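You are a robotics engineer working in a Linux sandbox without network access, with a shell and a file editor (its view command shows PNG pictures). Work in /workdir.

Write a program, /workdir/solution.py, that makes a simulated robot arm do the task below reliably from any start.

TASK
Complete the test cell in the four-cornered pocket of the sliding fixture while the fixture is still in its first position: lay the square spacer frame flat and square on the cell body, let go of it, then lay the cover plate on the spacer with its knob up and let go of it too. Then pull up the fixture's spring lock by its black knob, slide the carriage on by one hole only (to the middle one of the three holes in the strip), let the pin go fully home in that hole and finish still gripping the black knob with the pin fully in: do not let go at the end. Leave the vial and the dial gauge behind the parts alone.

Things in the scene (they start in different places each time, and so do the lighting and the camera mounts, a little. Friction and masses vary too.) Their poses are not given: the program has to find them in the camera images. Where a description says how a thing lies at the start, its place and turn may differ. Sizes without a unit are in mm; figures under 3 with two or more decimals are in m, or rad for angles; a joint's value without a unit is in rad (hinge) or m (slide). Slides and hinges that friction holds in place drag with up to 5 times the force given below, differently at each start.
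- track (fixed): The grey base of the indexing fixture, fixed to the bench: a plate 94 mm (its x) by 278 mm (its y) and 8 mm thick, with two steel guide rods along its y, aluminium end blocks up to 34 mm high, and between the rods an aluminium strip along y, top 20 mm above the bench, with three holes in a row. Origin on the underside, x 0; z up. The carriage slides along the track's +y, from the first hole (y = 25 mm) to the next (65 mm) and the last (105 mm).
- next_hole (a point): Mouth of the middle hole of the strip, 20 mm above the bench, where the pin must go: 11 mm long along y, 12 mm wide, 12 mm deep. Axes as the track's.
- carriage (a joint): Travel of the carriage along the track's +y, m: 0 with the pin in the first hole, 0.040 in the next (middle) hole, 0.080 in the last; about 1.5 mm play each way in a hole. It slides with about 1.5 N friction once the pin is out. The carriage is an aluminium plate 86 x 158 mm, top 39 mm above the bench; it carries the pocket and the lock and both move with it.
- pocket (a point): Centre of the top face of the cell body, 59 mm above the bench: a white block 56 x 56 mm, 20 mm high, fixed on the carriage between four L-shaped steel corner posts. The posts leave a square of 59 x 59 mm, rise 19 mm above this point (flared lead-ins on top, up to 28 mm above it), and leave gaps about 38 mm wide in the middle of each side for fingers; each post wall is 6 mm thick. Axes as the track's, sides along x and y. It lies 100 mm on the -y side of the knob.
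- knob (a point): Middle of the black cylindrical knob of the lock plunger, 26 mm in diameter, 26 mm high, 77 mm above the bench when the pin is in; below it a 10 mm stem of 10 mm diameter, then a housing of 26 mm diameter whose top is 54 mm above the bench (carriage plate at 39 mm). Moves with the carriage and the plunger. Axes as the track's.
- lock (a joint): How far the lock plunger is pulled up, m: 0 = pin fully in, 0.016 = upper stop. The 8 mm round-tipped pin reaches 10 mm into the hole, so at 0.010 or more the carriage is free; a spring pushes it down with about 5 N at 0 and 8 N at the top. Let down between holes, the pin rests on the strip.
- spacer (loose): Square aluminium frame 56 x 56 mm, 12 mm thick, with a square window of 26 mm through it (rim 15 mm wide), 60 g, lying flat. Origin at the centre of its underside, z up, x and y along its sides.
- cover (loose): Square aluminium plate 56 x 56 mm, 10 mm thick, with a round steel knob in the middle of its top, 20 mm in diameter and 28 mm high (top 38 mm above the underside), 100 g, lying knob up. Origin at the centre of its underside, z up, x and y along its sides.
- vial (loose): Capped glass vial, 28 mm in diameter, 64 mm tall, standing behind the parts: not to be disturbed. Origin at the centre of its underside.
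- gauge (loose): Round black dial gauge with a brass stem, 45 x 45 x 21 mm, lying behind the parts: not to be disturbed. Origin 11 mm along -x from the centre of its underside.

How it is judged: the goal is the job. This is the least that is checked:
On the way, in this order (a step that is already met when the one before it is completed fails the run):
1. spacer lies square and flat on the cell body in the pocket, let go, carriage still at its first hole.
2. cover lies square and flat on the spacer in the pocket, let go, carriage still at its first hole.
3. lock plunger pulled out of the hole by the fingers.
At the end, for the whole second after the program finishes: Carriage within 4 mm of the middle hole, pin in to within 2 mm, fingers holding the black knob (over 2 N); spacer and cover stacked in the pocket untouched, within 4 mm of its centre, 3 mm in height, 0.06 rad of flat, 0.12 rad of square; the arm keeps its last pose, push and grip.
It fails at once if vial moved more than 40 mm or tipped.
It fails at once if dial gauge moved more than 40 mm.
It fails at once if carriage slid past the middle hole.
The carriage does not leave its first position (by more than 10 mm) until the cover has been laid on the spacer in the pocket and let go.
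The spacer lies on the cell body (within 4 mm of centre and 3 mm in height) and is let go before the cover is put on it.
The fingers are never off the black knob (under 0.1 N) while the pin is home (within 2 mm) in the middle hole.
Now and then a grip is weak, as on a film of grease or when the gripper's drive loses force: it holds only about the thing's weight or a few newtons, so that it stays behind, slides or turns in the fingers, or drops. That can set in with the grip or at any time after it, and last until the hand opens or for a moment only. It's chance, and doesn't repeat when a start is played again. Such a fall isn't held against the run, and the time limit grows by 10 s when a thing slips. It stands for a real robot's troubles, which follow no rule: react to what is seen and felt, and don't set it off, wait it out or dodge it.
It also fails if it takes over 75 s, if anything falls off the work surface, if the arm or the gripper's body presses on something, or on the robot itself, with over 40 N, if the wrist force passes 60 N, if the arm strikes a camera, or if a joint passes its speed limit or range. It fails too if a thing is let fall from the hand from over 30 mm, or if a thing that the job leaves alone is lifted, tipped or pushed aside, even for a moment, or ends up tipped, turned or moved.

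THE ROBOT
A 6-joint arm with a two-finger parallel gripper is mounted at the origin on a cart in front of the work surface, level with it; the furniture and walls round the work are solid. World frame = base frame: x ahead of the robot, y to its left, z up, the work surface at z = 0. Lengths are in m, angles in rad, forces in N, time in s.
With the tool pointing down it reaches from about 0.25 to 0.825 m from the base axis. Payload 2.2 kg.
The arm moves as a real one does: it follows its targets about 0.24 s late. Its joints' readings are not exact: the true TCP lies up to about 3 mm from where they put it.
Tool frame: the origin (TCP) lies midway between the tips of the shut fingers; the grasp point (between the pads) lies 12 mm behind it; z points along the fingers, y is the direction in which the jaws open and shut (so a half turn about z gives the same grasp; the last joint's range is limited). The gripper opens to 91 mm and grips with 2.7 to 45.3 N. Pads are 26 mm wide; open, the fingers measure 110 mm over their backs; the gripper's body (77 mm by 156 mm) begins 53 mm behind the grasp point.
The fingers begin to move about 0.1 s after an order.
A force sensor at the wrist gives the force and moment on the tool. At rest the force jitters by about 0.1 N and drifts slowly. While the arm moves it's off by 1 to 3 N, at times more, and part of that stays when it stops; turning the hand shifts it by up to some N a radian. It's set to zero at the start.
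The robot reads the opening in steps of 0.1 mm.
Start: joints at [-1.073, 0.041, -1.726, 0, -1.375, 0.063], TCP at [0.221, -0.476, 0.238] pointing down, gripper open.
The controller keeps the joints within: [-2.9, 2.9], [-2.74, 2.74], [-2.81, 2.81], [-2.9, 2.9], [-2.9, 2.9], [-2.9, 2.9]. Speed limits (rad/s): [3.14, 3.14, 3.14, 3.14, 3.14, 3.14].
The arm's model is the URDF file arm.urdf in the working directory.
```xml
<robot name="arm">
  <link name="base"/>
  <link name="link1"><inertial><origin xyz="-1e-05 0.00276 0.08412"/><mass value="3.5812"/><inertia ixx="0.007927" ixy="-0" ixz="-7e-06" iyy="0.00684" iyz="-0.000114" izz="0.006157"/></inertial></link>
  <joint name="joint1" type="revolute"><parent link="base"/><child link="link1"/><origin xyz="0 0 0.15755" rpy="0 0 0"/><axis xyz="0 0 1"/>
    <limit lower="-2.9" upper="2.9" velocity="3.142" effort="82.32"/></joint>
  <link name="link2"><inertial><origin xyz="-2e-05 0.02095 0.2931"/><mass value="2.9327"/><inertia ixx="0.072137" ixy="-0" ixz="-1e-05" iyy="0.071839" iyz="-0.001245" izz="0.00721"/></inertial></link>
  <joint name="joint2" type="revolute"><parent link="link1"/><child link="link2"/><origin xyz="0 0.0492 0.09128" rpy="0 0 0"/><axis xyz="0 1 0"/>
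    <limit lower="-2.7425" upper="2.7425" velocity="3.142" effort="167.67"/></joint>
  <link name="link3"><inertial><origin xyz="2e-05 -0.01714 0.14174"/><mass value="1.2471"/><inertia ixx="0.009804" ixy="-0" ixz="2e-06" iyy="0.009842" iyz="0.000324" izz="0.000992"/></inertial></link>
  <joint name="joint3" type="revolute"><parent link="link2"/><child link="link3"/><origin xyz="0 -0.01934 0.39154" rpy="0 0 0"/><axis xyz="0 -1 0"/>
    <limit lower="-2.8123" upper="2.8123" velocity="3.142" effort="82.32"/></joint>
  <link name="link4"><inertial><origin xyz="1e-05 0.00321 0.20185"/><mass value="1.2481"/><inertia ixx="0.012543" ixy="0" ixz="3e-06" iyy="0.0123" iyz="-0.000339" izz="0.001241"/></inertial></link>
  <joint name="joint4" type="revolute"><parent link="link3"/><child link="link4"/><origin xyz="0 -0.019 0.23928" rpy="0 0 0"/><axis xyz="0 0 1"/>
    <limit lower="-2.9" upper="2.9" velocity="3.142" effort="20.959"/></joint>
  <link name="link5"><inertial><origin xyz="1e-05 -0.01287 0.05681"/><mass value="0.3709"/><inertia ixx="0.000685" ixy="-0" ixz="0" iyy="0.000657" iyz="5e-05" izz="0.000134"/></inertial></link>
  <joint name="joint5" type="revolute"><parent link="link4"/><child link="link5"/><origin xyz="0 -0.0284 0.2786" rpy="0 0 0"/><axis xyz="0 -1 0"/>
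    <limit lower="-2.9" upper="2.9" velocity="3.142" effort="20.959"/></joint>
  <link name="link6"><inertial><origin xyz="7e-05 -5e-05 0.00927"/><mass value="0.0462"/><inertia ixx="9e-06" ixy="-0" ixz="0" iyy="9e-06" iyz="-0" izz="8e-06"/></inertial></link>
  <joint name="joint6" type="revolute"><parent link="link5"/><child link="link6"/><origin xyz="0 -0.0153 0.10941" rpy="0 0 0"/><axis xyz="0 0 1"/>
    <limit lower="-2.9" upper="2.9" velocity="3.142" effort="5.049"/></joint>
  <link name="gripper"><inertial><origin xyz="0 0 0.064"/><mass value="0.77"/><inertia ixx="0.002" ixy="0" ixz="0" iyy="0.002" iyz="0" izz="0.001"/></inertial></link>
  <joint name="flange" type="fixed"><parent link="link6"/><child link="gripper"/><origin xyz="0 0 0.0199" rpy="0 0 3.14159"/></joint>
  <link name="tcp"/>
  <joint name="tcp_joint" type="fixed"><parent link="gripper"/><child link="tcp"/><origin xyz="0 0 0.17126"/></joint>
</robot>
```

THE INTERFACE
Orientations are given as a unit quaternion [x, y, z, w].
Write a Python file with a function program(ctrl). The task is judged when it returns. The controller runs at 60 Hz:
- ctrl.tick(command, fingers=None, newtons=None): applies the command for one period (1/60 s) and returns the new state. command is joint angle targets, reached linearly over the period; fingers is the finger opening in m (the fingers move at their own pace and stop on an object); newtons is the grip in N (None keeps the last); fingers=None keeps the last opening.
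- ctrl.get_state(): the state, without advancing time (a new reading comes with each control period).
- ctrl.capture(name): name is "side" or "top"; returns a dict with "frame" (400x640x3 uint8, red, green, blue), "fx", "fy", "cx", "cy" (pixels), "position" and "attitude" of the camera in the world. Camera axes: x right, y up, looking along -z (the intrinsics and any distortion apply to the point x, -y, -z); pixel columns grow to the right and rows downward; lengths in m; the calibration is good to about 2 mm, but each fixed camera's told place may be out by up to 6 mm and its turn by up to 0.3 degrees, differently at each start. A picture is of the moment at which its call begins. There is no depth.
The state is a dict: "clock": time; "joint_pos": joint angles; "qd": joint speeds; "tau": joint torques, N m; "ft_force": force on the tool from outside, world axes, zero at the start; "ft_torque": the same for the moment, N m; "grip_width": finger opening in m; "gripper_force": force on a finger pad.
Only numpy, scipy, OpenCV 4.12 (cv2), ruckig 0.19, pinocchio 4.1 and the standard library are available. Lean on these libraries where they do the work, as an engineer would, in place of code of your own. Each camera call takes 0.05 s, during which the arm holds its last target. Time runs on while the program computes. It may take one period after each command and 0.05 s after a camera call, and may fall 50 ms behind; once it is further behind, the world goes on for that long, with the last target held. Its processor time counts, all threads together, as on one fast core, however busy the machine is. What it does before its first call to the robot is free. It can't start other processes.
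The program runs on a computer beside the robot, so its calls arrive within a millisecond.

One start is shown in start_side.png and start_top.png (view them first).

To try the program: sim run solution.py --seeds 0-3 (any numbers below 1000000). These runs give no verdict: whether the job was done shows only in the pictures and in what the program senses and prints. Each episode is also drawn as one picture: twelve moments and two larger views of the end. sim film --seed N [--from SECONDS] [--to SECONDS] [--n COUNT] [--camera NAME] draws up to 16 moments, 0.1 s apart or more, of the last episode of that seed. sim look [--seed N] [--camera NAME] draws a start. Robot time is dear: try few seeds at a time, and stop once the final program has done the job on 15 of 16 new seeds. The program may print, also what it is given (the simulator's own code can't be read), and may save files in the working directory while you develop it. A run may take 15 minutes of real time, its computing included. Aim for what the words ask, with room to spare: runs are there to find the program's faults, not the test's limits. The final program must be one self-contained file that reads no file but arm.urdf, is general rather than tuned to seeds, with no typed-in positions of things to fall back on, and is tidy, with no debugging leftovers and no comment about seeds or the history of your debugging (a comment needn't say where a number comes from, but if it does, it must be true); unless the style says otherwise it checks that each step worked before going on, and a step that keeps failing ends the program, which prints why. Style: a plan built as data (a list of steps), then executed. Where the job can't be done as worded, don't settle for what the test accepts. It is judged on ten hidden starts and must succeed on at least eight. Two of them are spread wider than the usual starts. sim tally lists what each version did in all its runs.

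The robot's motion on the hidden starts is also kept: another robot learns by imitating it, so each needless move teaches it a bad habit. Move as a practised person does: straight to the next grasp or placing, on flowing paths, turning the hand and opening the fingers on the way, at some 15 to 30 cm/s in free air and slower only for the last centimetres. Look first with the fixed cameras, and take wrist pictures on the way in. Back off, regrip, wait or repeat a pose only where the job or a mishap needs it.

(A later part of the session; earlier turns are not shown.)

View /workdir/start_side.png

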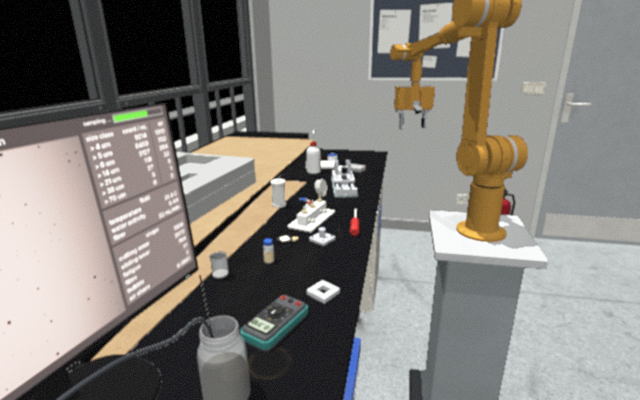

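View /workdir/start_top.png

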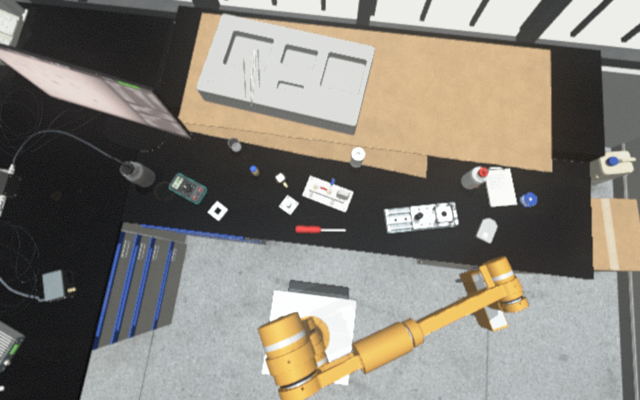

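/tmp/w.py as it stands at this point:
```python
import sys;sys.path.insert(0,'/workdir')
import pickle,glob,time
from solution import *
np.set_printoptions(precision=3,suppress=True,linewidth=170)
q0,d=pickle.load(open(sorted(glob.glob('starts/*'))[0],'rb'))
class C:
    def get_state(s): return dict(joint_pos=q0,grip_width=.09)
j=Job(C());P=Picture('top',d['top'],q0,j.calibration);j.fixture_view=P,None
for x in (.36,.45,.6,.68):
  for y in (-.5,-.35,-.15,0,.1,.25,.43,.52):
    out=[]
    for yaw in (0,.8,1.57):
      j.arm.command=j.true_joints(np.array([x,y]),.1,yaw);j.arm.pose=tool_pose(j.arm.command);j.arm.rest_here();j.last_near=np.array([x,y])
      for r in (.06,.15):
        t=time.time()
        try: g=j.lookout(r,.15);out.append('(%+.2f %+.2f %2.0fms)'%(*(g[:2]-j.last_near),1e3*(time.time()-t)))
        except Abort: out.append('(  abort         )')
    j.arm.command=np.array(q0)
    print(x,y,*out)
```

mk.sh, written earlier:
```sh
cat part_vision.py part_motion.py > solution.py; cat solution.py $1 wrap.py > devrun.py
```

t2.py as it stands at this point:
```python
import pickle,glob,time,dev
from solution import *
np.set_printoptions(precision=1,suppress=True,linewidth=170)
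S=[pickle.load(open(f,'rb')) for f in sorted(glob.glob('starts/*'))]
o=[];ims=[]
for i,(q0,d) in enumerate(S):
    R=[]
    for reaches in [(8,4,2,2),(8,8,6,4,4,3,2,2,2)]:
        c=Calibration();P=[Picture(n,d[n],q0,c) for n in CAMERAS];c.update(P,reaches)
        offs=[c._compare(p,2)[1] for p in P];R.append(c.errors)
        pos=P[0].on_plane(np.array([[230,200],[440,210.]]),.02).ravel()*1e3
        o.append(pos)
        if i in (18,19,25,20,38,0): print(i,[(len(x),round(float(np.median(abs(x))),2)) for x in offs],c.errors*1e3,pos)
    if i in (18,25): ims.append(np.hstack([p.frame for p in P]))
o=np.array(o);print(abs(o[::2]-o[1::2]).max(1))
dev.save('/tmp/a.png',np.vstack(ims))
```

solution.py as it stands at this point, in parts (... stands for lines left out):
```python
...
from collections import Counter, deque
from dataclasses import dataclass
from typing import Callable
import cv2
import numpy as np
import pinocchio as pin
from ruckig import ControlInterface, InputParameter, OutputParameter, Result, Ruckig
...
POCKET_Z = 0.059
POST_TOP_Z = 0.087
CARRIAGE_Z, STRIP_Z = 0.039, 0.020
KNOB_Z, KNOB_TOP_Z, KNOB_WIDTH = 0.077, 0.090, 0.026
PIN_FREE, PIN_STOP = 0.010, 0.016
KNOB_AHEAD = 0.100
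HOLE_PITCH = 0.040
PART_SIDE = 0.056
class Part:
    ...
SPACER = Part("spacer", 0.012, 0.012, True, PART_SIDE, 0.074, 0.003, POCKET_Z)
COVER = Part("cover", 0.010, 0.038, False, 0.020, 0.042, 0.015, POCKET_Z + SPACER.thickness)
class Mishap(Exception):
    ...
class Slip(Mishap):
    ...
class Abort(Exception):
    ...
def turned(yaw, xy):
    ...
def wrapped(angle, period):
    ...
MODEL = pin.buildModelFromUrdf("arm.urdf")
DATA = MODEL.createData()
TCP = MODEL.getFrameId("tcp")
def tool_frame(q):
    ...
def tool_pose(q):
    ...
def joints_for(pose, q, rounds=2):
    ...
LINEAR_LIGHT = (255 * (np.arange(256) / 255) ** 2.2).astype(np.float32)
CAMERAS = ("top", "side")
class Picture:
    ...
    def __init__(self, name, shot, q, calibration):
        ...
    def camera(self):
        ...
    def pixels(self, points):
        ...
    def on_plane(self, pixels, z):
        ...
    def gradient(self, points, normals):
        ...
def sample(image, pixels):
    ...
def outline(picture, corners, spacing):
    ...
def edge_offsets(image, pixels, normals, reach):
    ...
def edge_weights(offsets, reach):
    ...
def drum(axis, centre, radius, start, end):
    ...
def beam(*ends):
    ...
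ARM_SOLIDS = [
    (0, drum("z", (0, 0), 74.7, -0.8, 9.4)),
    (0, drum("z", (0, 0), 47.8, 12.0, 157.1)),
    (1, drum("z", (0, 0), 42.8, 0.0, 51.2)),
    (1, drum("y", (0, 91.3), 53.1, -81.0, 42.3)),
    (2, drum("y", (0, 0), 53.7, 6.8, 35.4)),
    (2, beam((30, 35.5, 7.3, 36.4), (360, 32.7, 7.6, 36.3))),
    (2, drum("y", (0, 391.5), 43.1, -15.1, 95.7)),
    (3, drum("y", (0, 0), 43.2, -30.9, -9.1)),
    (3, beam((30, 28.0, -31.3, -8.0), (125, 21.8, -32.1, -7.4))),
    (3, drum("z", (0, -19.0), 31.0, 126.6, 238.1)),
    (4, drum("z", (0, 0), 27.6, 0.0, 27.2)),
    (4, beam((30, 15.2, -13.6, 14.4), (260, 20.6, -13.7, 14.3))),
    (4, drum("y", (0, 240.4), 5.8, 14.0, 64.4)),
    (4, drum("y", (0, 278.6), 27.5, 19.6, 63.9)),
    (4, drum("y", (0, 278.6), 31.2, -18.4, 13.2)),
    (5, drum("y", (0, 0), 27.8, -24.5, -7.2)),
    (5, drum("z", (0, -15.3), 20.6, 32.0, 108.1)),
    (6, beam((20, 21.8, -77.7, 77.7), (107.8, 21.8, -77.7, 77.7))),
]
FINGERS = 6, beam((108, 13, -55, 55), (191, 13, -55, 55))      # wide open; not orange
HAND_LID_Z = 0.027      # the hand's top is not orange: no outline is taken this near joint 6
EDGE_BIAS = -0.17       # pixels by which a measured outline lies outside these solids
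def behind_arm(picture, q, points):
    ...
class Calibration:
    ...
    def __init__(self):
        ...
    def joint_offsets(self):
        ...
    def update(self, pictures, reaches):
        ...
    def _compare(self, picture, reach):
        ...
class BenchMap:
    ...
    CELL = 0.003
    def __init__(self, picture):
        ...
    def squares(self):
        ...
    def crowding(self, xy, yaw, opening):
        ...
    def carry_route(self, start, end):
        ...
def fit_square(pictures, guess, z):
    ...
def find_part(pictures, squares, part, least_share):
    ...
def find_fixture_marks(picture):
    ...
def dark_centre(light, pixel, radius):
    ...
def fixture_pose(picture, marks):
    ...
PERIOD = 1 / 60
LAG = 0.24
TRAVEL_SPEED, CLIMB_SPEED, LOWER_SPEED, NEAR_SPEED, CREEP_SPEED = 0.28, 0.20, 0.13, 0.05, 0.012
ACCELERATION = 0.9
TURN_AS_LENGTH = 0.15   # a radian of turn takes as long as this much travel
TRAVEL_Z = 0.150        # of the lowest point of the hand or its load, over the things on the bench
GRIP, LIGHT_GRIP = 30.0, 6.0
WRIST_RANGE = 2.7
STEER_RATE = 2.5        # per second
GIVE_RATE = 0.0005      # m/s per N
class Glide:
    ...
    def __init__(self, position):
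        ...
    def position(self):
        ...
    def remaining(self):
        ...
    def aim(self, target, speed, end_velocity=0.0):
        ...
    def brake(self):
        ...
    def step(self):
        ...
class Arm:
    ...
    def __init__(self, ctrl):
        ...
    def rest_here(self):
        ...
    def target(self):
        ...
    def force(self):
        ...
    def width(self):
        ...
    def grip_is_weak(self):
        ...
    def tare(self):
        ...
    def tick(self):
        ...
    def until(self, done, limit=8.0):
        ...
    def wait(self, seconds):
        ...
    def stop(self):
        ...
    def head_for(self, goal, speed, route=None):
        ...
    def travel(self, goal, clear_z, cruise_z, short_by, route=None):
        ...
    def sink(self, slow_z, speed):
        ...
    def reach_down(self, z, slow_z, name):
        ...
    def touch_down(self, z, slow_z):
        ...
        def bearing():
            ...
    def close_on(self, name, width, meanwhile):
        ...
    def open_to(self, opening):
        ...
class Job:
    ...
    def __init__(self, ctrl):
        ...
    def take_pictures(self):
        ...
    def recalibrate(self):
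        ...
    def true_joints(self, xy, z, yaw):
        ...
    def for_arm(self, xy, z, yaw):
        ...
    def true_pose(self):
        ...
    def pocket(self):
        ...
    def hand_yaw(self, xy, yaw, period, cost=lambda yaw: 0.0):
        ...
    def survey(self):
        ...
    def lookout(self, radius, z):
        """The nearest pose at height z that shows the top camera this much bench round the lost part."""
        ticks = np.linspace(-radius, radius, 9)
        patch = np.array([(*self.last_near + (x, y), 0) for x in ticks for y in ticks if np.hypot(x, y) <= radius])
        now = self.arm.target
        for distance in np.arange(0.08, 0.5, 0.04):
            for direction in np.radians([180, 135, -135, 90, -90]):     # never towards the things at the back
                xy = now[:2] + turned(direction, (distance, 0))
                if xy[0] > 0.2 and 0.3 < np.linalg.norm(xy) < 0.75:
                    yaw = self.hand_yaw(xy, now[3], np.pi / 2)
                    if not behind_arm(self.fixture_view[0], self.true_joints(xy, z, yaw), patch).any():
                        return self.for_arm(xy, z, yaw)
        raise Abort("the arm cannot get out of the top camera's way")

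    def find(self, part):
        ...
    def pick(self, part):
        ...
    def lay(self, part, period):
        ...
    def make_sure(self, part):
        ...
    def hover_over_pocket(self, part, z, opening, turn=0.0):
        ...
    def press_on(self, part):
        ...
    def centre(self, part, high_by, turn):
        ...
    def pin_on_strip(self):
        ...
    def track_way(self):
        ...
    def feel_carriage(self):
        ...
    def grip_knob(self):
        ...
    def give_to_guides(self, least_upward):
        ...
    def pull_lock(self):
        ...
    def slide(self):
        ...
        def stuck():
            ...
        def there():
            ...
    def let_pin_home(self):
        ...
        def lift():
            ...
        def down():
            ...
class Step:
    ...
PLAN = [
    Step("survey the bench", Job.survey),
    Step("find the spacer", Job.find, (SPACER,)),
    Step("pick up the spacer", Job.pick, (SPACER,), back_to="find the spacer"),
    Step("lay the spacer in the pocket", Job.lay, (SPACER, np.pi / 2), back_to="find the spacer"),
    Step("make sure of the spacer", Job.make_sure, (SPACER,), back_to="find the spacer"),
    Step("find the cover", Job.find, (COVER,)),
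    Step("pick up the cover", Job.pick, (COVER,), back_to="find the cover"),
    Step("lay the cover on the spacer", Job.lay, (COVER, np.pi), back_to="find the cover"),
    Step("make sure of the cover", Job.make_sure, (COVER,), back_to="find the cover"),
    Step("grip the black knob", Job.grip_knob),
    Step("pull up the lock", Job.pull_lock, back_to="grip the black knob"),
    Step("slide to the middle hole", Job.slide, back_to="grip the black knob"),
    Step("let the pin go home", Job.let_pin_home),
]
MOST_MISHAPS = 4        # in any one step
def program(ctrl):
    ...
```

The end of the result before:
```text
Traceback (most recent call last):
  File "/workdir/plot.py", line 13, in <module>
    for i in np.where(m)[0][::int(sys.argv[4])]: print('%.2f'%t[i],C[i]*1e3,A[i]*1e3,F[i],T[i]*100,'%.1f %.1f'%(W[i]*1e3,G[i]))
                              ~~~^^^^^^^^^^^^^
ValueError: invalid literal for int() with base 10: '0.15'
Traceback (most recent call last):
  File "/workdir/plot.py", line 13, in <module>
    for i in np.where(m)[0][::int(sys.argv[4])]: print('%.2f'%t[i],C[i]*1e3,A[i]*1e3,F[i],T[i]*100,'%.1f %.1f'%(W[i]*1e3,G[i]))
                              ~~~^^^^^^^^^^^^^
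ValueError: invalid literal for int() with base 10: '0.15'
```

```bash
cd /workdir && python3 plot.py 250121 10 16.8 8; echo; python3 plot.py 272594 23.5 25.6 6
```

```text
10.00 [ 388.  -182.2   64.7 -148.9] [ 387.6 -189.1  112.3 -197.6] [ 2.3  1.9  0.1] [ 2.7 -1.2  2. ] 74.1 0.0
10.13 [ 388.  -182.2   39.  -148.9] [ 388.7 -186.    87.  -167.7] [ 2.8  2.2  0.8] [ 1.2 -0.5 -0.5] 74.1 0.0
10.27 [ 388.  -182.2   23.7 -148.9] [ 388.9 -185.1   61.2 -157.7] [ 3.2 -0.4  0.6] [ 1.5  0.1 -1.2] 74.1 0.0
10.40 [ 388.  -182.2   16.6 -148.9] [ 388.4 -184.6   40.2 -154.6] [ 2.  -0.   0.2] [-0.1 -1.1  0.6] 74.1 0.0
10.53 [ 388.  -182.2   10.  -148.9] [ 388.4 -184.    26.6 -152.7] [ 2.8  1.3 -0.1] [ 0.5 -0.8  0.1] 74.1 0.0
10.67 [ 388.  -182.2    3.8 -148.9] [ 388.4 -183.2   16.9 -150.8] [ 1.5  0.8  0.9] [ 1.3 -0.8 -0.3] 74.1 0.0
10.80 [ 388.  -182.2    2.8 -148.9] [ 388.2 -182.6    9.3 -149.6] [ 1.5  0.5 -0.2] [-1.3 -0.4  0.5] 74.1 0.0
10.93 [ 388.  -182.2    2.8 -148.9] [ 388.  -182.3    4.9 -149. ] [ 1.9  0.4 -0.1] [ 1.6  0.4 -0.6] 74.1 0.0
11.07 [ 388.  -182.2    2.8 -148.9] [ 388.1 -182.2    3.5 -148.8] [ 1.6  0.3  0.5] [-0.8 -0.2  0.6] 73.6 0.0
11.30 [ 388.  -182.2    2.8 -148.9] [ 388.2 -182.2    3.  -148.8] [ 1.9  0.5  1.6] [ 3.9  1.6  0.6] 55.7 30.0
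11.43 [ 388.  -182.2    5.6 -148.9] [ 388.2 -182.2    3.  -148.8] [ 1.7  0.6  2.3] [ 7.3  1.2  0.2] 55.7 30.0
11.57 [ 388.  -182.2   22.  -148.9] [ 388.1 -182.2    3.  -148.8] [ 2.   0.2  0.2] [-1.  -1.6 -0.8] 55.9 10.2
11.70 [ 388.  -182.2   48.  -148.9] [ 385.2 -181.1    9.2 -148.8] [ 2.9  0.2 -2.1] [ 0.5 -0.9 -0.4] 55.9 10.1
11.83 [ 388.3 -183.4   74.7 -149.5] [ 382.3 -180.    26.5 -148.8] [ 2.8 -0.1 -0.5] [ 0.6  1.6  1.4] 55.9 10.1
11.97 [ 391.  -195.6  101.4 -155.5] [ 383.5 -180.4   50.6 -147.5] [ 0.9  1.9  0.2] [ 0.6 -0.  -0.3] 55.9 10.1
12.10 [ 394.3 -223.7  127.9 -169.2] [ 386.2 -185.6   76.4 -146.3] [ 1.7  1.9  0.7] [ 6.6 -0.3  1.7] 55.9 10.1
12.23 [ 394.3 -260.6  147.8 -187. ] [ 389.8 -203.1  102.6 -153.6] [ 1.7  1.4 -1. ] [ 6.1 -2.1 -0.5] 55.9 10.1
12.37 [ 392.2 -297.9  153.2 -205.1] [ 393.3 -232.5  128.7 -167.8] [ 1.3  0.7  1.2] [ 1.9 -2.   0.1] 55.9 10.1
12.50 [ 391.2 -335.2  153.3 -223.1] [ 393.5 -267.1  143.5 -185.3] [ 0.9 -1.3  1. ] [ 1.8  0.5  1.2] 55.9 10.1
12.63 [ 394.1 -372.4  153.3 -241.1] [ 392.4 -303.2  149.  -203.6] [ 1.6 -0.4 -0.4] [ 0.1  0.   0.7] 55.9 10.1
12.77 [ 404.  -408.   153.3 -259. ] [ 393.4 -339.8  151.  -222.2] [ 2.   0.4 -1.4] [-0.5  2.3  0.4] 55.9 10.1
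12.90 [ 417.7 -433.5  153.3 -273. ] [ 399.1 -375.9  151.8 -240.8] [ 0.4 -1.   0. ] [-1.4  2.7 -0.4] 55.9 10.1
13.03 [ 425.5 -444.1  150.4 -279.4] [ 409.4 -407.1  151.9 -257.2] [ 1.5 -2.5 -0.2] [-3.4 -0.4 -0.9] 55.9 10.1
13.17 [ 426.4 -445.2  136.1 -280.1] [ 419.2 -427.4  150.2 -267.8] [ 2.  -0.2  1.1] [-5.  -3.4  0.1] 55.9 10.1
13.30 [ 426.4 -445.2  118.8 -280.1] [ 422.9 -436.   142.7 -273.3] [ 1.  -0.2  0. ] [ 0.1  0.1 -0.2] 55.9 10.1
13.43 [ 426.4 -445.2  103.6 -280.1] [ 425.7 -441.6  129.9 -276.6] [ 2.6  0.6 -1. ] [-0.3  0.2  0.1] 55.9 10.1
13.57 [ 426.4 -445.2   96.1 -280.1] [ 429.  -446.3  118.2 -278.5] [ 1.3 -0.9  0.7] [-1.4 -2.6 -0. ] 55.9 10.1
13.70 [ 426.4 -445.2   89.4 -280.1] [ 428.1 -446.3  105.5 -279.5] [ 0.8  0.4 -0.3] [ 1.3  1.6 -0.1] 55.9 10.1
13.83 [ 426.4 -445.2   82.7 -280.1] [ 427.1 -445.7   95.9 -280. ] [ 0.9  0.4 -0.4] [ 0.8  1.3  0.1] 55.9 10.1
13.97 [ 426.4 -445.2   76.1 -280.1] [ 426.8 -445.6   88.3 -280.1] [ 2.6  0.8 -0.6] [ 0.8 -0.5  0.4] 55.9 10.1
14.10 [ 426.4 -445.2   69.4 -280.1] [ 426.6 -445.4   81.2 -280.1] [ 0.5  0.8 -0.2] [-0.1  0.9 -0.3] 55.9 10.1
14.23 [ 426.4 -445.2   63.3 -280.1] [ 426.5 -445.3   74.3 -280.1] [ 1.6  0.4 -0.4] [ 0.9 -0.8 -0.9] 55.9 10.1
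14.37 [ 426.4 -445.2   61.4 -280.1] [ 426.4 -445.2   67.8 -280.1] [ 1.3 -0.2 -1.6] [ 1.5 -1.   0.9] 55.9 10.1
14.50 [ 426.4 -445.2   59.8 -280.1] [ 426.3 -445.2   63.6 -280.1] [ 1.7 -0.  -0.4] [ 0.5 -0.6 -0.3] 55.9 10.1
14.63 [ 426.4 -445.2   58.2 -280.1] [ 426.5 -445.3   61.6 -280.1] [ 1.7  0.8  1.4] [ 7.4 -1.1 -0.7] 55.9 10.1
14.77 [ 426.4 -445.2   56.6 -280.1] [ 426.7 -445.5   60.  -280.1] [ 1.7  0.8  1.4] [ 5.6 -4.  -0.4] 55.9 10.1
14.90 [ 426.4 -445.2   55.  -280.1] [ 426.6 -445.4   58.1 -280.1] [ 1.4  0.9  1.6] [-6.1  0.8  0.6] 56.0 10.1
15.03 [ 426.7 -445.6   57.4 -280.2] [ 426.9 -445.7   57.2 -280.1] [ 1.1  0.7  7.2] [-9.4 14.3 -0.2] 56.0 10.7
15.17 [ 426.7 -445.6   57.4 -280.2] [ 426.5 -445.7   56.1 -280.3] [ 1.6  0.4  0.4] [ 2.3 -3.2  0.4] 62.9 0.0
15.30 [ 426.7 -445.6   58.  -280.2] [ 426.5 -445.7   56.1 -280.4] [ 1.6  0.3  0.5] [ 2.4 -1.2  1.9] 74.5 0.0
15.43 [ 426.7 -445.6   68.6 -280.2] [ 426.5 -445.7   56.1 -280.4] [ 1.6  0.3  0.4] [ 0.7  1.3  0.9] 75.9 0.0
15.57 [ 426.7 -445.6   92.6 -280.2] [ 424.1 -443.5   57.6 -280.4] [ 1.3  0.5 -0.8] [-1.  -1.3  0.7] 76.0 0.0
15.70 [ 427.  -442.7  119.3 -281.8] [ 423.  -442.4   72.5 -280.4] [ 1.7  0.5  0. ] [ 0.5  0.5  1.1] 76.0 0.0
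15.83 [ 429.  -426.4  141.7 -291. ] [ 424.8 -444.1   99.3 -280.8] [ 1.  -0.6  1.3] [-1.8 -2.9  0.5] 76.0 0.0
15.97 [ 432.7 -394.9  149.7 -308.7] [ 426.1 -437.2  124.4 -290.5] [ 2.6 -0.8 -0.7] [-0.8  3.7 -1.1] 76.0 0.0
16.10 [ 437.1 -357.9  150.  -329.6] [ 433.1 -419.2  145.9 -302.9] [ 2.1  1.4  0. ] [-4.9 -0.8  0.3] 76.0 0.0
16.23 [ 441.6 -320.8  150.  -350.4] [ 437.4 -387.5  152.6 -319.7] [ 2.5 -1.4 -0.9] [-0.5 -0.9 -0.6] 76.0 0.0
16.37 [ 446.  -283.8  150.  -371.3] [ 441.2 -351.2  154.6 -338.8] [ 3.   0.3  0.3] [ 0.1 -0.3  0.8] 76.0 0.0
16.50 [ 450.4 -246.7  150.  -392.2] [ 444.8 -313.8  155.3 -359. ] [-0.3 -0.3  0.4] [ 2.   0.6  0.1] 76.0 0.0
16.63 [ 454.9 -209.6  150.  -413.1] [ 449.6 -276.8  155.5 -379.7] [ 0.9  2.   0.3] [ 0.5 -0.3  0.6] 76.0 0.0
16.77 [ 459.3 -172.6  150.  -434. ] [ 454.3 -239.6  155.5 -400.5] [ 0.7  1.   0.5] [ 0.7 -0.2  0.9] 76.0 0.0

23.50 [ 489.8  270.3   52.5  728.2] [ 490.3  267.3   91.9  728.3] [ 0.7  6.6 -0.9] [ 9.2 -2.6 12.8] 42.0 0.0
23.60 [ 489.8  270.3   46.1  728.2] [ 490.9  269.2   75.1  728.2] [-0.2  7.1  0.6] [ 6.3 -0.5 11.3] 42.0 0.0
23.70 [ 489.8  270.3   41.1  728.2] [ 490.4  269.5   61.   727.9] [ 0.1  8.1 -0.7] [ 5.6 -1.3 11.3] 42.0 0.0
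23.80 [ 489.8  270.3   36.1  728.2] [ 490.2  269.8   51.4  727.8] [ 0.5  6.7 -0. ] [ 5.8 -0.9 10.6] 42.0 0.0
23.90 [ 489.8  270.3   31.1  728.2] [ 490.2  270.1   44.5  727.9] [-0.3  7.5  0.7] [ 6.8 -0.9 11.9] 42.0 0.0
24.00 [ 489.8  270.3   26.1  728.2] [ 490.1  270.4   38.7  728. ] [ 0.4  9.   0. ] [ 5.4 -0.4 11.7] 42.0 0.0
24.10 [ 489.8  270.3   21.1  728.2] [ 490.   270.5   33.2  728.1] [-0.6  7.4  0.2] [ 6.2 -0.2 11.2] 42.0 0.0
24.20 [ 489.8  270.3   16.3  728.2] [ 489.9  270.5   27.9  728.2] [-0.2  7.4  1.1] [ 5.9 -0.7 10.4] 42.0 0.0
24.30 [ 489.8  270.3   14.6  728.2] [ 489.8  270.5   22.8  728.2] [ 0.8  7.1  0.4] [ 5.8 -0.1 11.7] 42.0 0.0
24.40 [ 489.8  270.3   14.6  728.2] [ 489.6  270.4   18.5  728.2] [ 0.   7.5 -0.5] [ 5.3 -0.5 11.9] 42.0 0.0
24.50 [ 489.8  270.3   14.6  728.2] [ 489.6  270.3   16.1  728.2] [ 0.8  7.5 -0.2] [ 5.4 -2.3 11.6] 42.0 0.0
24.60 [ 489.8  270.3   14.6  728.2] [ 489.7  270.4   15.3  728.2] [ 0.   7.6 -0.1] [ 5.9 -2.  11.9] 41.6 0.0
24.70 [ 489.8  270.3   14.6  728.2] [ 489.8  270.5   15.   728.2] [ 0.2  7.9  0.1] [ 7.  -0.5 12.4] 33.5 0.0
24.90 [ 489.8  270.3   14.6  728.2] [ 489.8  270.5   14.8  728.2] [-0.2  8.   0.7] [  9.3   2.   11.7] 19.3 30.0
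25.00 [ 489.8  270.3   16.5  728.2] [ 489.8  270.5   14.8  728.2] [-0.   7.8  0.9] [  8.7   0.8  10. ] 19.3 30.0
25.10 [ 489.8  270.3   25.9  728.2] [ 489.8  270.5   14.8  728.2] [ 0.1  7.9  0.3] [11.3 -1.  10.6] 19.9 4.8
25.20 [ 489.8  270.3   43.3  728.2] [ 489.6  270.4   15.1  728.2] [ 1.   7.8 -1. ] [  7.  -10.2  11.1] 19.9 4.5
25.30 [ 489.8  270.3   63.2  728.2] [ 486.9  268.6   21.6  728.2] [ 0.7  7.9 -0.6] [ 4.3 -6.5  9.7] 19.7 4.5
25.40 [ 489.8  269.6   83.2  727.7] [ 485.   267.5   35.3  728.2] [-0.3  7.2 -0.4] [-1.5 -3.  12.3] 18.8 4.1
25.50 [ 490.2  263.6  102.9  723.5] [ 486.5  268.4   54.5  728.2] [-0.   7.4 -1.6] [ 7.9 -0.8 10.3] 2.8 0.0
25.60 [ 490.7  254.1  117.8  716.9] [ 486.5  268.3   73.8  728. ] [-0.3  7.7 -0.3] [ 11.    0.7  11.1] 0.4 0.0
```

```bash
cd /workdir && python3 - <<'E'
s=open('part_motion.py').read()
old='''        patch = np.array([(*self.last_near + (x, y), 0) for x in ticks for y in ticks if np.hypot(x, y) <= radius])
'''
new='''        disc = np.array([(x, y, 0) for x in ticks for y in ticks if np.hypot(x, y) <= radius])
        patch = disc + (*self.last_near, 0)
'''
assert old in s
open('part_motion.py','w').write(s.replace(old,new))
E
sh mk.sh && awk 'length>112' solution.py; python3 /tmp/w.py | head -3; sim run solution.py --seeds 3000-3007 2>&1 | tail -90
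```

```text
0.36 -0.5 (-0.06 -0.06  6ms) (-0.11 -0.11 22ms) (-0.08 +0.00  2ms) (-0.08 -0.08 15ms) (-0.06 -0.06  6ms) (-0.11 -0.11 25ms)
0.36 -0.35 (+0.00 -0.08 10ms) (-0.11 -0.11 22ms) (-0.06 -0.06  7ms) (-0.11 -0.11 38ms) (-0.06 -0.06  9ms) (-0.11 -0.11 34ms)
0.36 -0.15 (-0.00 -0.12 23ms) (-0.14 -0.14 34ms) (-0.00 +0.12 20ms) (-0.14 -0.14 33ms) (-0.00 +0.12 21ms) (-0.14 -0.14 35ms)
seed 3000: ran (27.77 s, 0.17 s of it while the program computed)
  peaks (forces smoothed over 0.04 s; joint_speed as a share of its limit): {'wrist_N': 14.46, 'joint_speed': 0.27}
  printed:
    The spacer was set down with the hand +0.1 mm from its expected height.
    The cover was set down with the hand -0.0 mm from its expected height.
    The carriage has moved 40.3 mm; the hand is +0.1 mm from the knob's first height and grips with 30 N.
    Done: the cell is stacked and the pin is home in the middle hole.
seed 3001: ran (28.6 s, 0.08 s of it while the program computed)
  peaks (forces smoothed over 0.04 s; joint_speed as a share of its limit): {'wrist_N': 13.55, 'joint_speed': 0.33}
  printed:
    The spacer was set down with the hand +0.0 mm from its expected height.
    The cover was set down with the hand -0.1 mm from its expected height.
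    The carriage has moved 40.2 mm; the hand is +0.1 mm from the knob's first height and grips with 30 N.
    Done: the cell is stacked and the pin is home in the middle hole.
seed 3002: ran (27.17 s, 0.07 s of it while the program computed)
  peaks (forces smoothed over 0.04 s; joint_speed as a share of its limit): {'wrist_N': 14.06, 'joint_speed': 0.25}
  printed:
    The spacer was set down with the hand +0.0 mm from its expected height.
    The cover was set down with the hand +0.0 mm from its expected height.
    The carriage has moved 40.2 mm; the hand is +0.2 mm from the knob's first height and grips with 30 N.
    Done: the cell is stacked and the pin is home in the middle hole.
seed 3003: ran (28.54 s, 0.06 s of it while the program computed)
  peaks (forces smoothed over 0.04 s; joint_speed as a share of its limit): {'wrist_N': 14.49, 'joint_speed': 0.26}
  printed:
    The spacer was set down with the hand -0.0 mm from its expected height.
    The cover was set down with the hand -5.3 mm from its expected height.
    The carriage has moved 40.1 mm; the hand is +0.1 mm from the knob's first height and grips with 30 N.
    Done: the cell is stacked and the pin is home in the middle hole.
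seed 3004: ran (27.18 s, 0.12 s of it while the program computed)
  peaks (forces smoothed over 0.04 s; joint_speed as a share of its limit): {'wrist_N': 13.55, 'joint_speed': 0.29}
  printed:
    The spacer was set down with the hand +0.2 mm from its expected height.
    The cover was set down with the hand -0.0 mm from its expected height.
    The carriage has moved 40.2 mm; the hand is +0.1 mm from the knob's first height and grips with 30 N.
    Done: the cell is stacked and the pin is home in the middle hole.
seed 3005: ran (27.48 s, 0.1 s of it while the program computed)
  peaks (forces smoothed over 0.04 s; joint_speed as a share of its limit): {'wrist_N': 14.58, 'joint_speed': 0.27}
  printed:
    The spacer was set down with the hand +0.1 mm from its expected height.
    The cover was set down with the hand +0.0 mm from its expected height.
    The carriage has moved 40.2 mm; the hand is +0.1 mm from the knob's first height and grips with 30 N.
    Done: the cell is stacked and the pin is home in the middle hole.
seed 3006: ran (27.52 s, 0.06 s of it while the program computed)
  peaks (forces smoothed over 0.04 s; joint_speed as a share of its limit): {'wrist_N': 16.17, 'joint_speed': 0.32}
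  printed:
    The spacer was set down with the hand -0.0 mm from its expected height.
    The cover was set down with the hand -0.1 mm from its expected height.
    The carriage has moved 40.2 mm; the hand is +0.1 mm from the knob's first height and grips with 30 N.
    Done: the cell is stacked and the pin is home in the middle hole.
seed 3007: ran (26.92 s, 0.07 s of it while the program computed)
  peaks (forces smoothed over 0.04 s; joint_speed as a share of its limit): {'wrist_N': 16.07, 'joint_speed': 0.25}
  printed:
    The spacer was set down with the hand -0.1 mm from its expected height.
    The cover was set down with the hand -0.1 mm from its expected height.
    The carriage has moved 40.2 mm; the hand is +0.1 mm from the knob's first height and grips with 30 N.
    Done: the cell is stacked and the pin is home in the middle hole.
seed 3000 drawn, picture: /workdir/pics/film_105_3000.png
seed 3001 drawn, picture: /workdir/pics/film_105_3001.png
seed 3002 drawn, picture: /workdir/pics/film_105_3002.png
seed 3003 drawn, picture: /workdir/pics/film_105_3003.png
seed 3004 drawn, picture: /workdir/pics/film_105_3004.png
seed 3005 drawn, picture: /workdir/pics/film_105_3005.png
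seed 3006 drawn, picture: /workdir/pics/film_105_3006.png
seed 3007 drawn, picture: /workdir/pics/film_105_3007.png
8 run
```

```bash
cd /workdir && sim run solution.py --seeds 3008-3015 2>&1 | tail -90; sim tally | tail -3
```

```text
seed 3008: ran (28.28 s)
  peaks (forces smoothed over 0.04 s; joint_speed as a share of its limit): {'wrist_N': 14.32, 'joint_speed': 0.27}
  printed:
    The spacer was set down with the hand -0.0 mm from its expected height.
    The cover was set down with the hand -0.1 mm from its expected height.
    The carriage has moved 40.1 mm; the hand is +0.2 mm from the knob's first height and grips with 30 N.
    Done: the cell is stacked and the pin is home in the middle hole.
seed 3009: ran (29.25 s, 0.08 s of it while the program computed)
  peaks (forces smoothed over 0.04 s; joint_speed as a share of its limit): {'wrist_N': 18.72, 'joint_speed': 0.25}
  printed:
    The spacer was set down with the hand -0.0 mm from its expected height.
    The cover was set down with the hand -0.1 mm from its expected height.
    The carriage has moved 40.2 mm; the hand is +0.0 mm from the knob's first height and grips with 30 N.
    Done: the cell is stacked and the pin is home in the middle hole.
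seed 3010: ran (27.65 s, 0.08 s of it while the program computed)
  peaks (forces smoothed over 0.04 s; joint_speed as a share of its limit): {'wrist_N': 17.03, 'joint_speed': 0.29}
  printed:
    The spacer was set down with the hand +0.1 mm from its expected height.
    The cover was set down with the hand -0.0 mm from its expected height.
    The carriage has moved 40.3 mm; the hand is +0.1 mm from the knob's first height and grips with 30 N.
    Done: the cell is stacked and the pin is home in the middle hole.
seed 3011: ran (26.91 s, 0.07 s of it while the program computed)
  peaks (forces smoothed over 0.04 s; joint_speed as a share of its limit): {'wrist_N': 19.71, 'joint_speed': 0.3}
  printed:
    The spacer was set down with the hand +0.0 mm from its expected height.
    The cover was set down with the hand -0.1 mm from its expected height.
    The carriage has moved 40.2 mm; the hand is +0.0 mm from the knob's first height and grips with 30 N.
    Done: the cell is stacked and the pin is home in the middle hole.
seed 3012: ran (26.38 s, 0.1 s of it while the program computed)
  peaks (forces smoothed over 0.04 s; joint_speed as a share of its limit): {'wrist_N': 16.04, 'joint_speed': 0.33}
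  printed:
    The spacer was set down with the hand -0.0 mm from its expected height.
    The cover was set down with the hand -0.1 mm from its expected height.
    The carriage has moved 40.1 mm; the hand is +0.1 mm from the knob's first height and grips with 30 N.
    Done: the cell is stacked and the pin is home in the middle hole.
seed 3013: ran (28.18 s, 0.07 s of it while the program computed)
  peaks (forces smoothed over 0.04 s; joint_speed as a share of its limit): {'wrist_N': 17.91, 'joint_speed': 0.29}
  printed:
    The spacer was set down with the hand +0.1 mm from its expected height.
    The cover was set down with the hand -0.0 mm from its expected height.
    The carriage has moved 40.2 mm; the hand is +0.1 mm from the knob's first height and grips with 30 N.
    Done: the cell is stacked and the pin is home in the middle hole.
seed 3014: ran (31.77 s, 0.07 s of it while the program computed)
  peaks (forces smoothed over 0.04 s; joint_speed as a share of its limit): {'wrist_N': 18.82, 'joint_speed': 0.27}
  printed:
    The spacer was set down with the hand -0.1 mm from its expected height.
    15.8 s, lay the cover on the spacer: the cover slipped out of the fingers
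    The cover was set down with the hand -0.1 mm from its expected height.
    The carriage has moved 39.8 mm; the hand is +0.0 mm from the knob's first height and grips with 30 N.
    Done: the cell is stacked and the pin is home in the middle hole.
seed 3015: ran (26.37 s, 0.09 s of it while the program computed)
  peaks (forces smoothed over 0.04 s; joint_speed as a share of its limit): {'wrist_N': 18.13, 'joint_speed': 0.29}
  printed:
    The spacer was set down with the hand -0.0 mm from its expected height.
    The cover was set down with the hand -0.1 mm from its expected height.
    The carriage has moved 40.2 mm; the hand is +0.1 mm from the knob's first height and grips with 30 N.
    Done: the cell is stacked and the pin is home in the middle hole.
seed 3008 drawn, picture: /workdir/pics/film_113_3008.png
seed 3009 drawn, picture: /workdir/pics/film_113_3009.png
seed 3010 drawn, picture: /workdir/pics/film_113_3010.png
seed 3011 drawn, picture: /workdir/pics/film_113_3011.png
seed 3012 drawn, picture: /workdir/pics/film_113_3012.png
seed 3013 drawn, picture: /workdir/pics/film_113_3013.png
seed 3014 drawn, picture: /workdir/pics/film_113_3014.png
seed 3015 drawn, picture: /workdir/pics/film_113_3015.png
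8 run
version 13, solution.py: 16 runs, on seeds 2000-2015; peak wrist force 22 N, highest fall 0 mm, largest shift of a thing to be left alone 0 mm
version 14, devrun.py: 3 runs, on seeds 1,10-11; peak wrist force 21 N, highest fall 125 mm, largest shift of a thing to be left alone 0 mm
version 15, solution.py as it stands: 16 runs, on seeds 3000-3015; peak wrist force 20 N, highest fall 0 mm, largest shift of a thing to be left alone 0 mm
```

```bash
cd /workdir && python3 - <<'E'
import cv2,glob,numpy as np
o=[]
for s in range(3000,3016):
    f=sorted(glob.glob('pics/film_1*_%d.png'%s))[-1];im=cv2.imread(f)
    a=im[675+90:675+290,600+230:600+430];b=im[675+130:675+330,100:500]
    c=np.hstack([b,a]);cv2.putText(c,str(s),(4,14),0,.5,(0,255,255));o.append(c)
o+= [o[0]*0]*2
cv2.imwrite('/tmp/a.png',np.vstack([np.hstack(o[i:i+3]) for i in range(0,18,3)]))
E
sim film --seed 3003 --from 17 --to 22 --n 6 --camera top; grep -n -i "seed\|dbg\|debug" solution.py; python3 -m pyflakes solution.py 2>&1 | head
```

View /tmp/a.png

```text
picture: /workdir/pics/part_3_3003.png
```

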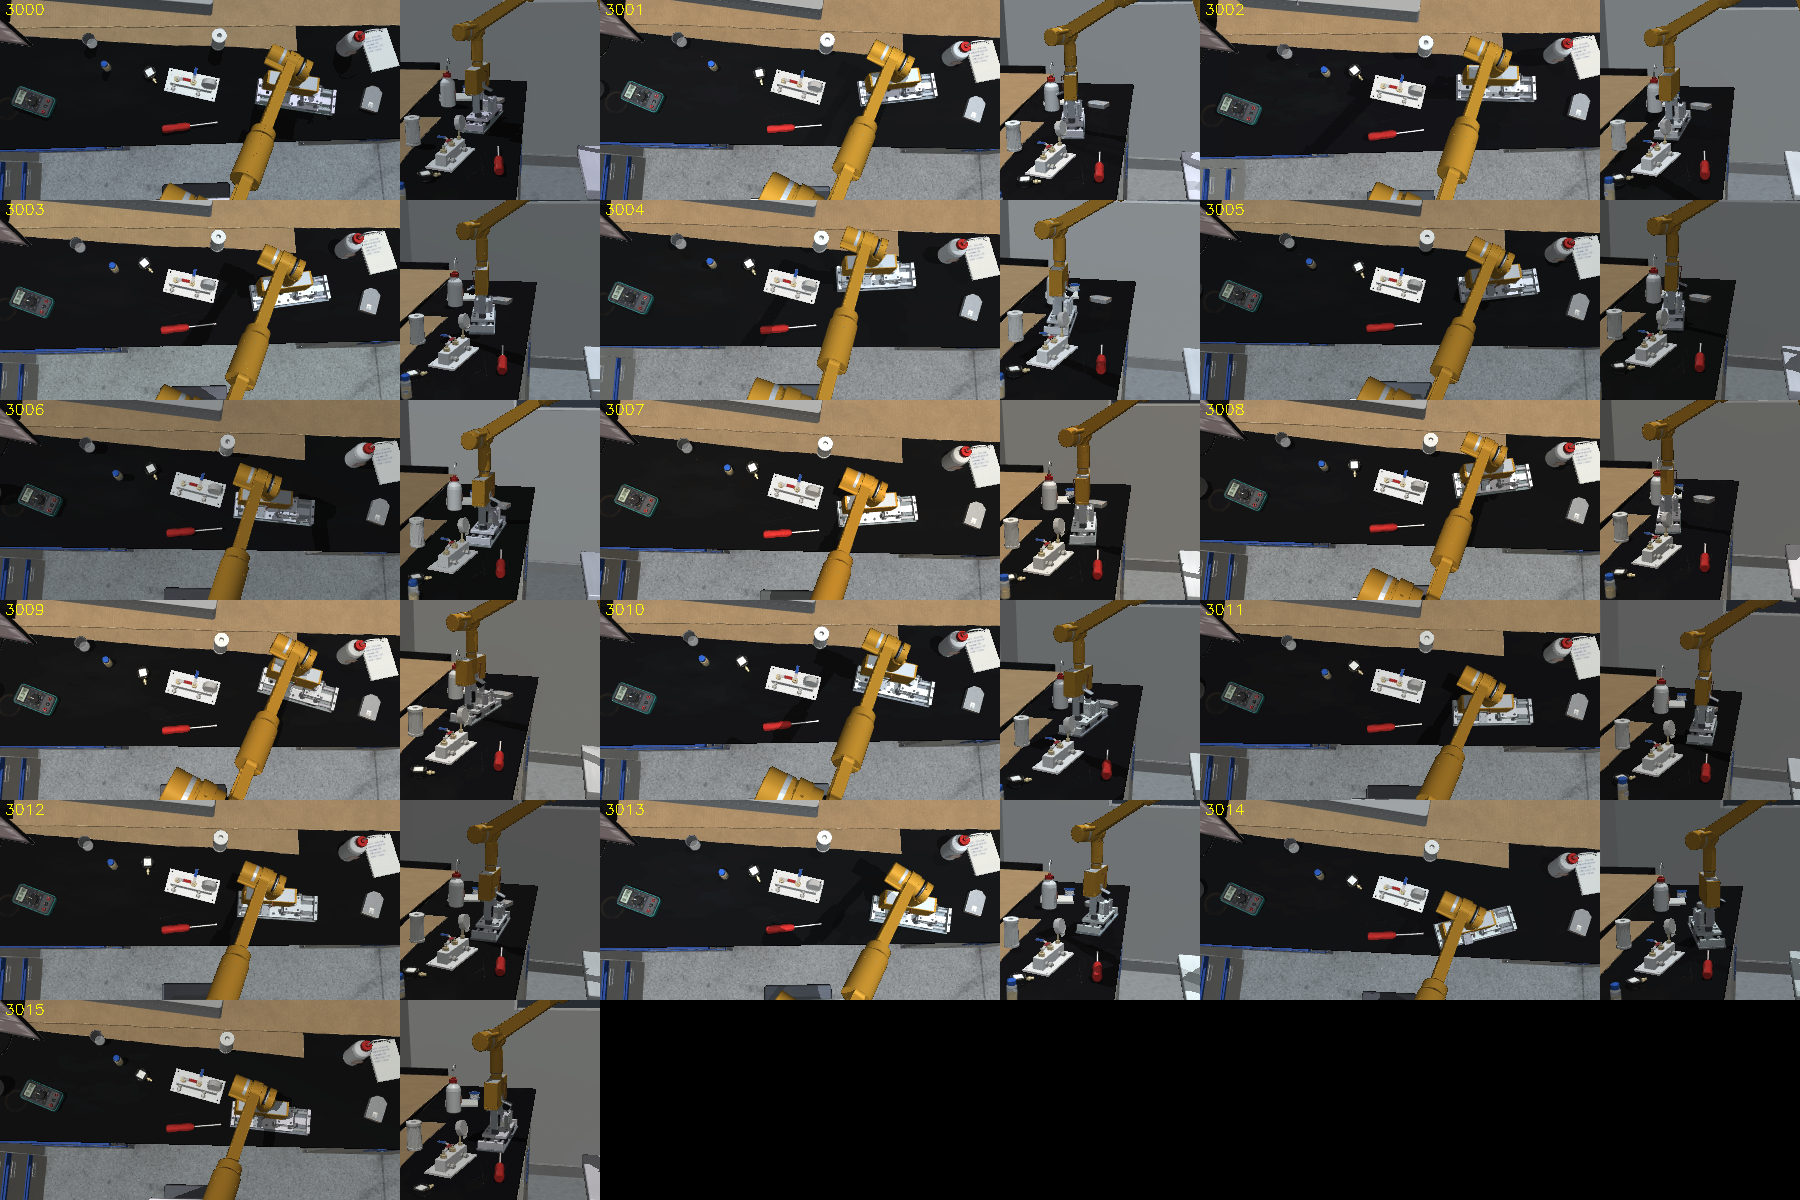

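View /workdir/pics/part_3_3003.png

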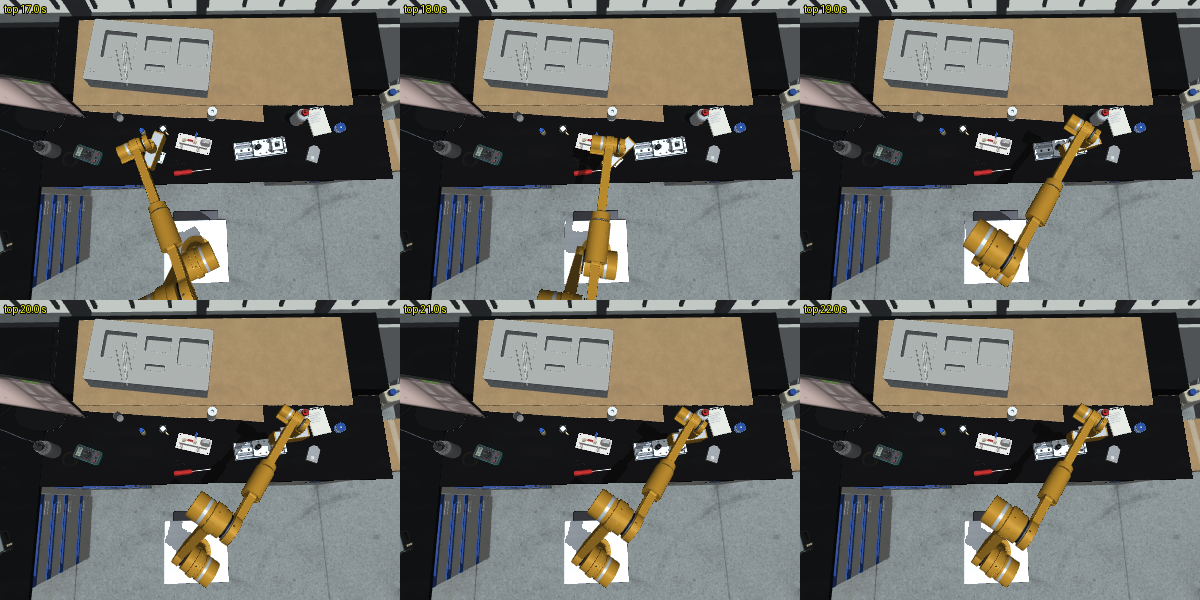

